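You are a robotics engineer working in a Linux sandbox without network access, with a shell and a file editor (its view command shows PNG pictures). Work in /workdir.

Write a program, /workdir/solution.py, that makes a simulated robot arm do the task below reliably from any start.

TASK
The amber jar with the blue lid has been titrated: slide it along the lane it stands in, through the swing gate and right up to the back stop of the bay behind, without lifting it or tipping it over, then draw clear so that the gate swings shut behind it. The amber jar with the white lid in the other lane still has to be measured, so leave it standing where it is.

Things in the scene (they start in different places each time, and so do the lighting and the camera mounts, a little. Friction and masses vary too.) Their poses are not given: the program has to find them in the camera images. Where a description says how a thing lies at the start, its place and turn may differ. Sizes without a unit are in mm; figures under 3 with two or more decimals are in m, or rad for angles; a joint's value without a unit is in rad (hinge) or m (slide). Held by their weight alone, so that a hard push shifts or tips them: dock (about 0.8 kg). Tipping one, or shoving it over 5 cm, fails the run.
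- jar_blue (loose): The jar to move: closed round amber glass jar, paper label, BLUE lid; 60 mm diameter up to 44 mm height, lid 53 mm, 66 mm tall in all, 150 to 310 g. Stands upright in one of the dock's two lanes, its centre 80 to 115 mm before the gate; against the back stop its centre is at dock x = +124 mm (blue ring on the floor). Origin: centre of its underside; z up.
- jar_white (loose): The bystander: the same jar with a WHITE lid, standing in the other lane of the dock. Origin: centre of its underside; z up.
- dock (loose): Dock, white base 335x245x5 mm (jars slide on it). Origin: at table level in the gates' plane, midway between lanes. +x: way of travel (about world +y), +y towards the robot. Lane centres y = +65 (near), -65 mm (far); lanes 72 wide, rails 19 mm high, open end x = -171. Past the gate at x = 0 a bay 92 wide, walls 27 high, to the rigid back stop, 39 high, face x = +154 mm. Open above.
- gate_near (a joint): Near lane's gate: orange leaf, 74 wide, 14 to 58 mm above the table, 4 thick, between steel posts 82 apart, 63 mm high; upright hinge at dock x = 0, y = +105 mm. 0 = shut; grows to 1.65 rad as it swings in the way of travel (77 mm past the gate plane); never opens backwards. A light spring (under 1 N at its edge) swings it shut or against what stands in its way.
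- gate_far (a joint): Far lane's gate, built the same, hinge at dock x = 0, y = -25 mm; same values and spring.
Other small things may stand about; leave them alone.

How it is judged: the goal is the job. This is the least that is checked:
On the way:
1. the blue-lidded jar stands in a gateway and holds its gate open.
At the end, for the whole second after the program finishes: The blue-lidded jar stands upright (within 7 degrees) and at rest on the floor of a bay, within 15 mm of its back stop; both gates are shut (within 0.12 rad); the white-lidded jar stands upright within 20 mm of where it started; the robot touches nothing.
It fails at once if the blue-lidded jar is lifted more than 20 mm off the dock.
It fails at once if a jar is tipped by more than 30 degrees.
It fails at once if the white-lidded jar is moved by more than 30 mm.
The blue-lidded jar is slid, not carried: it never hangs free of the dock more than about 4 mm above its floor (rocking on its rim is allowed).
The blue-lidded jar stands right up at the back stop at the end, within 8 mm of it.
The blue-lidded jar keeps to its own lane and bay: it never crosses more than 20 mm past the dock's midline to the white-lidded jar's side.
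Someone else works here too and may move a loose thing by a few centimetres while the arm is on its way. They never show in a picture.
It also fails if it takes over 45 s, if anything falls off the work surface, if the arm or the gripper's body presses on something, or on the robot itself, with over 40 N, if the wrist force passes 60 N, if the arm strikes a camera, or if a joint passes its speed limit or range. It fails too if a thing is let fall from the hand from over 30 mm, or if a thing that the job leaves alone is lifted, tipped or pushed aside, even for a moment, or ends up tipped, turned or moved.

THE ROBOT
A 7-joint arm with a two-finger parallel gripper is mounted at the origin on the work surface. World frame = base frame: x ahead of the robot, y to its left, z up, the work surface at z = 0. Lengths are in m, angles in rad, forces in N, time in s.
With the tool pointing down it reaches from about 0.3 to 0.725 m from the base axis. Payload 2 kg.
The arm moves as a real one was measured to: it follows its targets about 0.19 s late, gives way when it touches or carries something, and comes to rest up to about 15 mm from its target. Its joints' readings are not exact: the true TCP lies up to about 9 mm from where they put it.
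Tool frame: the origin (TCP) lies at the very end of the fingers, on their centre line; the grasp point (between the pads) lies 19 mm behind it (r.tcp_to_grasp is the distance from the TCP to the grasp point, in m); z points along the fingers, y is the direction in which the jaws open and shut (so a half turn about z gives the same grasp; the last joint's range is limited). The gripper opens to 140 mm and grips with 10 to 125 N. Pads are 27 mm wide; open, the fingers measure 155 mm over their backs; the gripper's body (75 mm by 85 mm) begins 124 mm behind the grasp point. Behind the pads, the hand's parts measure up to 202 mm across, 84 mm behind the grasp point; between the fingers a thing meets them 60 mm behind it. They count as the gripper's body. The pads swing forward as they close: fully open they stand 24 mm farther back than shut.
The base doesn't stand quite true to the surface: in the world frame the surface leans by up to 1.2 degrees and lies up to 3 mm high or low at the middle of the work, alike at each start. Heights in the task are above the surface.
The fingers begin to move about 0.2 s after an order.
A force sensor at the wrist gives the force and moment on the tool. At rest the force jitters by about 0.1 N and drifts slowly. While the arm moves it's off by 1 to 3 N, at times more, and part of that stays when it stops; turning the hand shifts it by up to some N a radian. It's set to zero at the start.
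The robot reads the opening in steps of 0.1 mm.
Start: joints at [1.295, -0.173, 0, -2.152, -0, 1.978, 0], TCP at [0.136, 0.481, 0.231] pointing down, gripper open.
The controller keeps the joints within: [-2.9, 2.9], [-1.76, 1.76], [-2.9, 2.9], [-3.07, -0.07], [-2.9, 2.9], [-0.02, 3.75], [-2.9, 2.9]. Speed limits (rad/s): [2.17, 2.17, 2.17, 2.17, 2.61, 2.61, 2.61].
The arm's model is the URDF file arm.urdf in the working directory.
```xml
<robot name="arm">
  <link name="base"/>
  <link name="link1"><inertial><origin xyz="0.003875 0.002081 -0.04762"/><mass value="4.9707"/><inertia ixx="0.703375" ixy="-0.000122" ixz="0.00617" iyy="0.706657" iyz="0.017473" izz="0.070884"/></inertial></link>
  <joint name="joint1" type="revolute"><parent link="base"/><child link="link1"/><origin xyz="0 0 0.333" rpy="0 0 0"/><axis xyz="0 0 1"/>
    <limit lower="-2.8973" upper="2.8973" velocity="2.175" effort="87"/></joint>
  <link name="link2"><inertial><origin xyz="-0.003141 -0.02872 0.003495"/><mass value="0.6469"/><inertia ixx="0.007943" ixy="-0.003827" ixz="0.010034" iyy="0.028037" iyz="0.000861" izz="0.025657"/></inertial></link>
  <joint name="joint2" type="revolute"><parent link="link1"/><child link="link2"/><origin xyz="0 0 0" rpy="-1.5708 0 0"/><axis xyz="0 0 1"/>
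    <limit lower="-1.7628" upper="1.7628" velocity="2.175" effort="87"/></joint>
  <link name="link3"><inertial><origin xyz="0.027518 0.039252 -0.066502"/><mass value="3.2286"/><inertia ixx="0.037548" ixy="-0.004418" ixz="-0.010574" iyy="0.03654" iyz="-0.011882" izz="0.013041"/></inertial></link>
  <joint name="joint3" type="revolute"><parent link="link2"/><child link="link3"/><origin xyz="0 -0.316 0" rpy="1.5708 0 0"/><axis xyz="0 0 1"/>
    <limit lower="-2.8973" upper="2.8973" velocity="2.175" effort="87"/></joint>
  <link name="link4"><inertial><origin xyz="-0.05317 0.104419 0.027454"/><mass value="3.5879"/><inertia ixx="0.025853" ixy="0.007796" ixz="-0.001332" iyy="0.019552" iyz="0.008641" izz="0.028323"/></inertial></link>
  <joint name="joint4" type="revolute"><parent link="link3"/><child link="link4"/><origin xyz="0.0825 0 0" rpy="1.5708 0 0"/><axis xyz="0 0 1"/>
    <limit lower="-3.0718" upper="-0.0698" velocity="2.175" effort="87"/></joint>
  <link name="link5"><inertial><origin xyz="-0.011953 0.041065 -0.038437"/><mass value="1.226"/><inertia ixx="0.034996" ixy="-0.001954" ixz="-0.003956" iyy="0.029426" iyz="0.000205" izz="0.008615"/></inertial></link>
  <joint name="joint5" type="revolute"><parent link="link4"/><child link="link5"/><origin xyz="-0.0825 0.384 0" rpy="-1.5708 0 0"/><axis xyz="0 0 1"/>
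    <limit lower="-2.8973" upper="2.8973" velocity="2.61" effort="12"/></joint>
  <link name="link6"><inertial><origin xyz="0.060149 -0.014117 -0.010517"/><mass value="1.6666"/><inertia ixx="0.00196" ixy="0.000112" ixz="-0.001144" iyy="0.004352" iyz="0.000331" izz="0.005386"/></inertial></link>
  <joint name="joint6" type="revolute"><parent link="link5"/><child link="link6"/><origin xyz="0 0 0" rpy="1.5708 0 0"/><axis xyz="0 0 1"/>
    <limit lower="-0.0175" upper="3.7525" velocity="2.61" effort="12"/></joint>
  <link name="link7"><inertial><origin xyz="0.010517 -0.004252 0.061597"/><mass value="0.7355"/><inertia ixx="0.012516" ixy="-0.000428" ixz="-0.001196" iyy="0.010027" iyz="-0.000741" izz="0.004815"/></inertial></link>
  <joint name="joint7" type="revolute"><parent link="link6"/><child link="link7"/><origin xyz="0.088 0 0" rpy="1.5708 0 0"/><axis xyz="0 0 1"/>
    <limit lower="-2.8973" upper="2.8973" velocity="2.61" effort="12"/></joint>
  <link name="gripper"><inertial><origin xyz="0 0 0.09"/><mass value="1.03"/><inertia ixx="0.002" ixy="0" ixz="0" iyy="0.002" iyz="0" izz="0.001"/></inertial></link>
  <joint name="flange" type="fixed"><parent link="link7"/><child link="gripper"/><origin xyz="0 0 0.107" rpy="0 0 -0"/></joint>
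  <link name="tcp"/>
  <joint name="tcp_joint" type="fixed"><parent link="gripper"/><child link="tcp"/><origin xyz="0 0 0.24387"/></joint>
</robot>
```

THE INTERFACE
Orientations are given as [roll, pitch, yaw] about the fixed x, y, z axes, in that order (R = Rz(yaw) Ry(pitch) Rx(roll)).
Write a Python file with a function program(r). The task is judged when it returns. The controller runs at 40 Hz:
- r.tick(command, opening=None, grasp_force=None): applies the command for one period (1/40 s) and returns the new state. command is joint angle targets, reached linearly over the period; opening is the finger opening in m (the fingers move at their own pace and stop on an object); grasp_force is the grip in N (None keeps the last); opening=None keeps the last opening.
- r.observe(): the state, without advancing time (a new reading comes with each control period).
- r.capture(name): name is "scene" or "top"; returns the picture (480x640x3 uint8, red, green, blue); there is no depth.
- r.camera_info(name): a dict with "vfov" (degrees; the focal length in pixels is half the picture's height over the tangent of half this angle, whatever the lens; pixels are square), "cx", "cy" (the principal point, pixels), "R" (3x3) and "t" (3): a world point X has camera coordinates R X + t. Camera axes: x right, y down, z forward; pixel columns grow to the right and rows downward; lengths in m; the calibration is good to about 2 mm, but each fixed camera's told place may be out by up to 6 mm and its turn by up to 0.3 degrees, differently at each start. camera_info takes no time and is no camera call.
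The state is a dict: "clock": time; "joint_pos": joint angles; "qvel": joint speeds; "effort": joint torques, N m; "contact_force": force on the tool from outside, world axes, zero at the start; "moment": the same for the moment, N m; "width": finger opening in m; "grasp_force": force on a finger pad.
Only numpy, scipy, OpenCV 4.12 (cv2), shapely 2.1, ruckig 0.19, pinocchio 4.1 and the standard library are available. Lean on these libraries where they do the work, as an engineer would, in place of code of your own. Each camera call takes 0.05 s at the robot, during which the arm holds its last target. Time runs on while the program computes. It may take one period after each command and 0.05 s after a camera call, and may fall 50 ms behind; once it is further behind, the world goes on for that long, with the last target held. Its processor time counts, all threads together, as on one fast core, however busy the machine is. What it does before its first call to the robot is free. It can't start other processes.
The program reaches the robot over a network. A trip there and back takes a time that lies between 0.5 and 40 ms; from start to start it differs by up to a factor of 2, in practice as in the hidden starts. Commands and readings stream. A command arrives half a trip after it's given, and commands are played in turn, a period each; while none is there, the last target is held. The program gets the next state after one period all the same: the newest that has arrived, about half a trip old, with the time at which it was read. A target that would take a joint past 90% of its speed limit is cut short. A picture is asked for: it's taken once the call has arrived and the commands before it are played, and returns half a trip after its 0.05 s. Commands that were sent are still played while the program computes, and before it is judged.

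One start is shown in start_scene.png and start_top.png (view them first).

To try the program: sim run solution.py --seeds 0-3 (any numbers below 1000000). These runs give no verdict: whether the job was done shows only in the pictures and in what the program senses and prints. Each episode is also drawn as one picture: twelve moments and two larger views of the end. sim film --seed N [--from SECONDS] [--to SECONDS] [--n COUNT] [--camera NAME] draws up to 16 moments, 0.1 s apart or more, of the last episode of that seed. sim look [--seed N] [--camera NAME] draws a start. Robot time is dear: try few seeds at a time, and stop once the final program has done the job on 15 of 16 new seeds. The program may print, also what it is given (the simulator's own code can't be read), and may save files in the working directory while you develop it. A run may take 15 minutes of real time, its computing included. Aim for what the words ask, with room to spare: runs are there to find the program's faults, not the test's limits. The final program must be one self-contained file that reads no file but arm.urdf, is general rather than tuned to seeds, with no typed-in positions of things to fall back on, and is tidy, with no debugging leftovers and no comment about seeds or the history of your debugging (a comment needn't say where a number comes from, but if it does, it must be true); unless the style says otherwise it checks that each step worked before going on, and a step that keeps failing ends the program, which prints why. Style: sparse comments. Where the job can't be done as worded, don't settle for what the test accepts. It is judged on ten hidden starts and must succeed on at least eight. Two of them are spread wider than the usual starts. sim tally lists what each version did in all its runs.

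View /workdir/start_scene.png

View /workdir/start_top.png

```bash
cd /workdir; ls -la; sim --help; sim run --help; sim look --help; nproc
```

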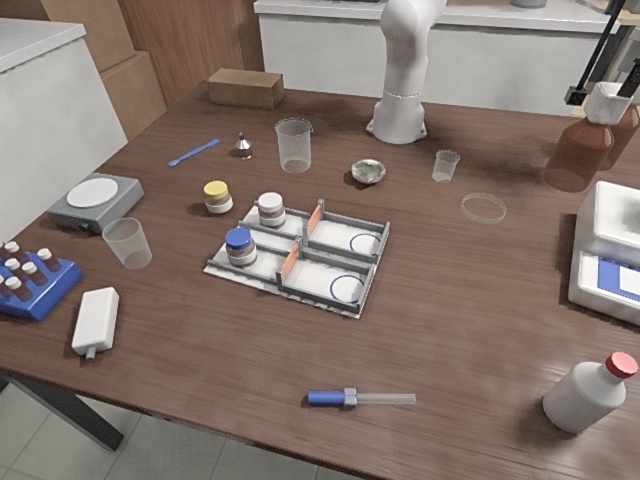

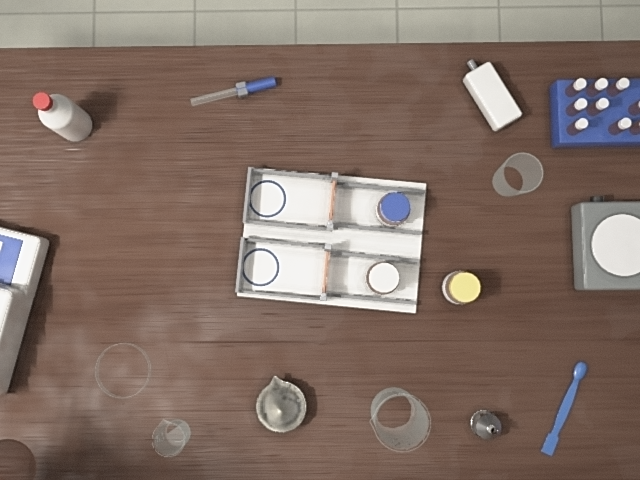

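```text
total 824
drwxr-xr-x  3 agent agent   4096 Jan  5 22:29 .
drwxr-xr-x 23 root  root    4096 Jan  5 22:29 ..
-rw-r--r--  1 agent agent   3564 Jan  1  1970 arm.urdf
drwxr-xr-x  2 agent agent   4096 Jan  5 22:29 pics
-rw-r--r--  1 agent agent 427935 Jan  1  1970 start_scene.png
-rw-r--r--  1 agent agent 394809 Jan  1  1970 start_top.png
usage: sim [-h] {run,look,film,tally} ...

positional arguments:
  {run,look,film,tally}

options:
  -h, --help            show this help message and exit
usage: sim run [-h] [--seeds SEEDS] [--film] program

positional arguments:
  program

options:
  -h, --help     show this help message and exit
  --seeds SEEDS
  --film
usage: sim look [-h] [--seed SEED] [--camera CAMERA]

options:
  -h, --help       show this help message and exit
  --seed SEED
  --camera CAMERA
4
```

```bash
cd /workdir; for s in 1 2; do sim look --seed $s --camera top; done; sim look --seed 3; ls pics; python3 -c "
import cv2
for n,b in (('top',(220,150,500,330)),('scene',(180,160,420,340))):
    i=cv2.imread(f'start_{n}.png');cv2.imwrite(f'/tmp/{n}.png',cv2.resize(i[b[1]:b[3],b[0]:b[2]],None,fx=5,fy=5,interpolation=cv2.INTER_CUBIC))"; pip list 2>/dev/null
```

View /tmp/top.png

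View /tmp/scene.png

```text
picture: /workdir/pics/look_1.png
picture: /workdir/pics/look_2.png
picture: /workdir/pics/look_3.png
look_1.png
look_2.png
look_3.png
```

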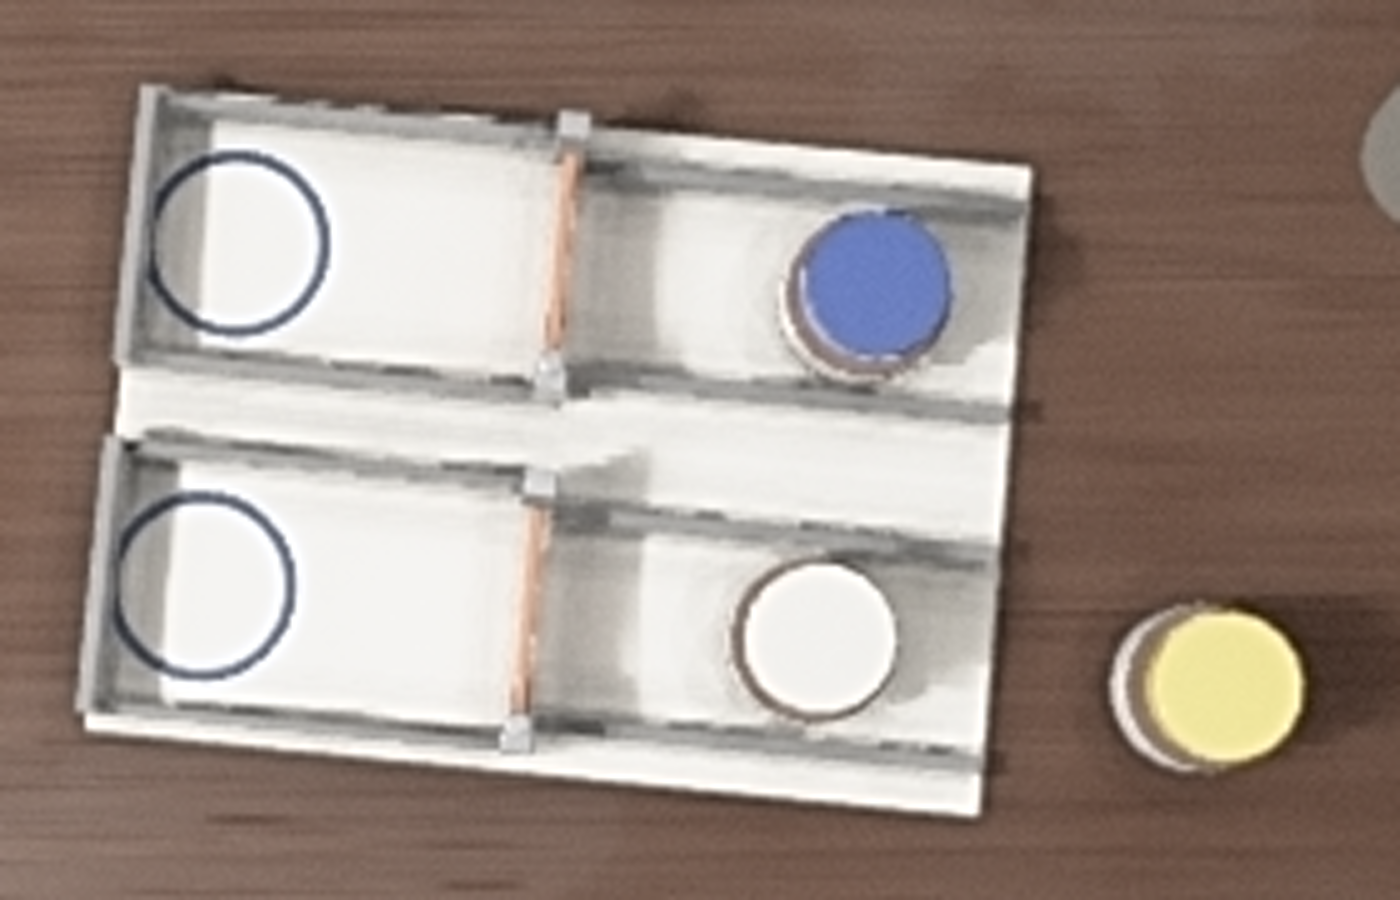

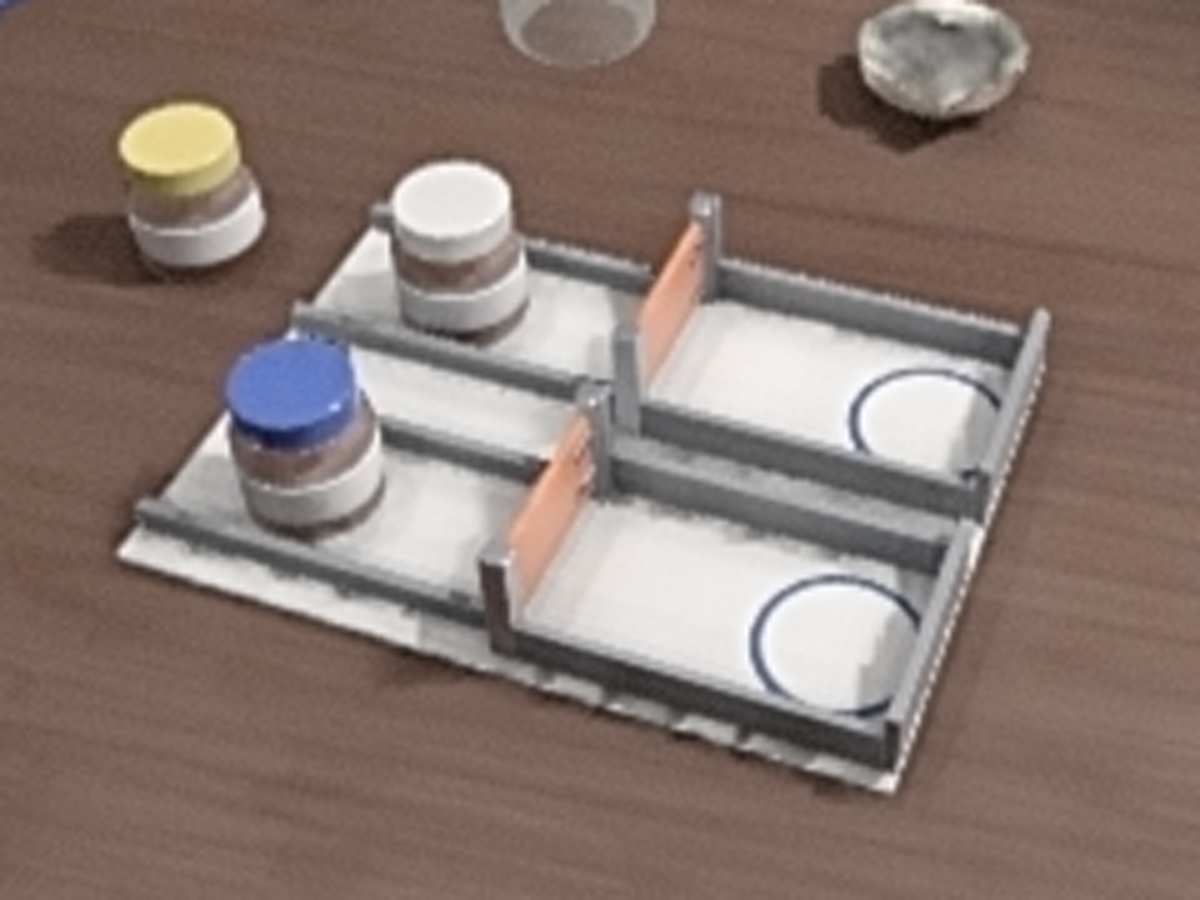

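View /workdir/pics/look_1.png

View /workdir/pics/look_2.png

View /workdir/pics/look_3.png

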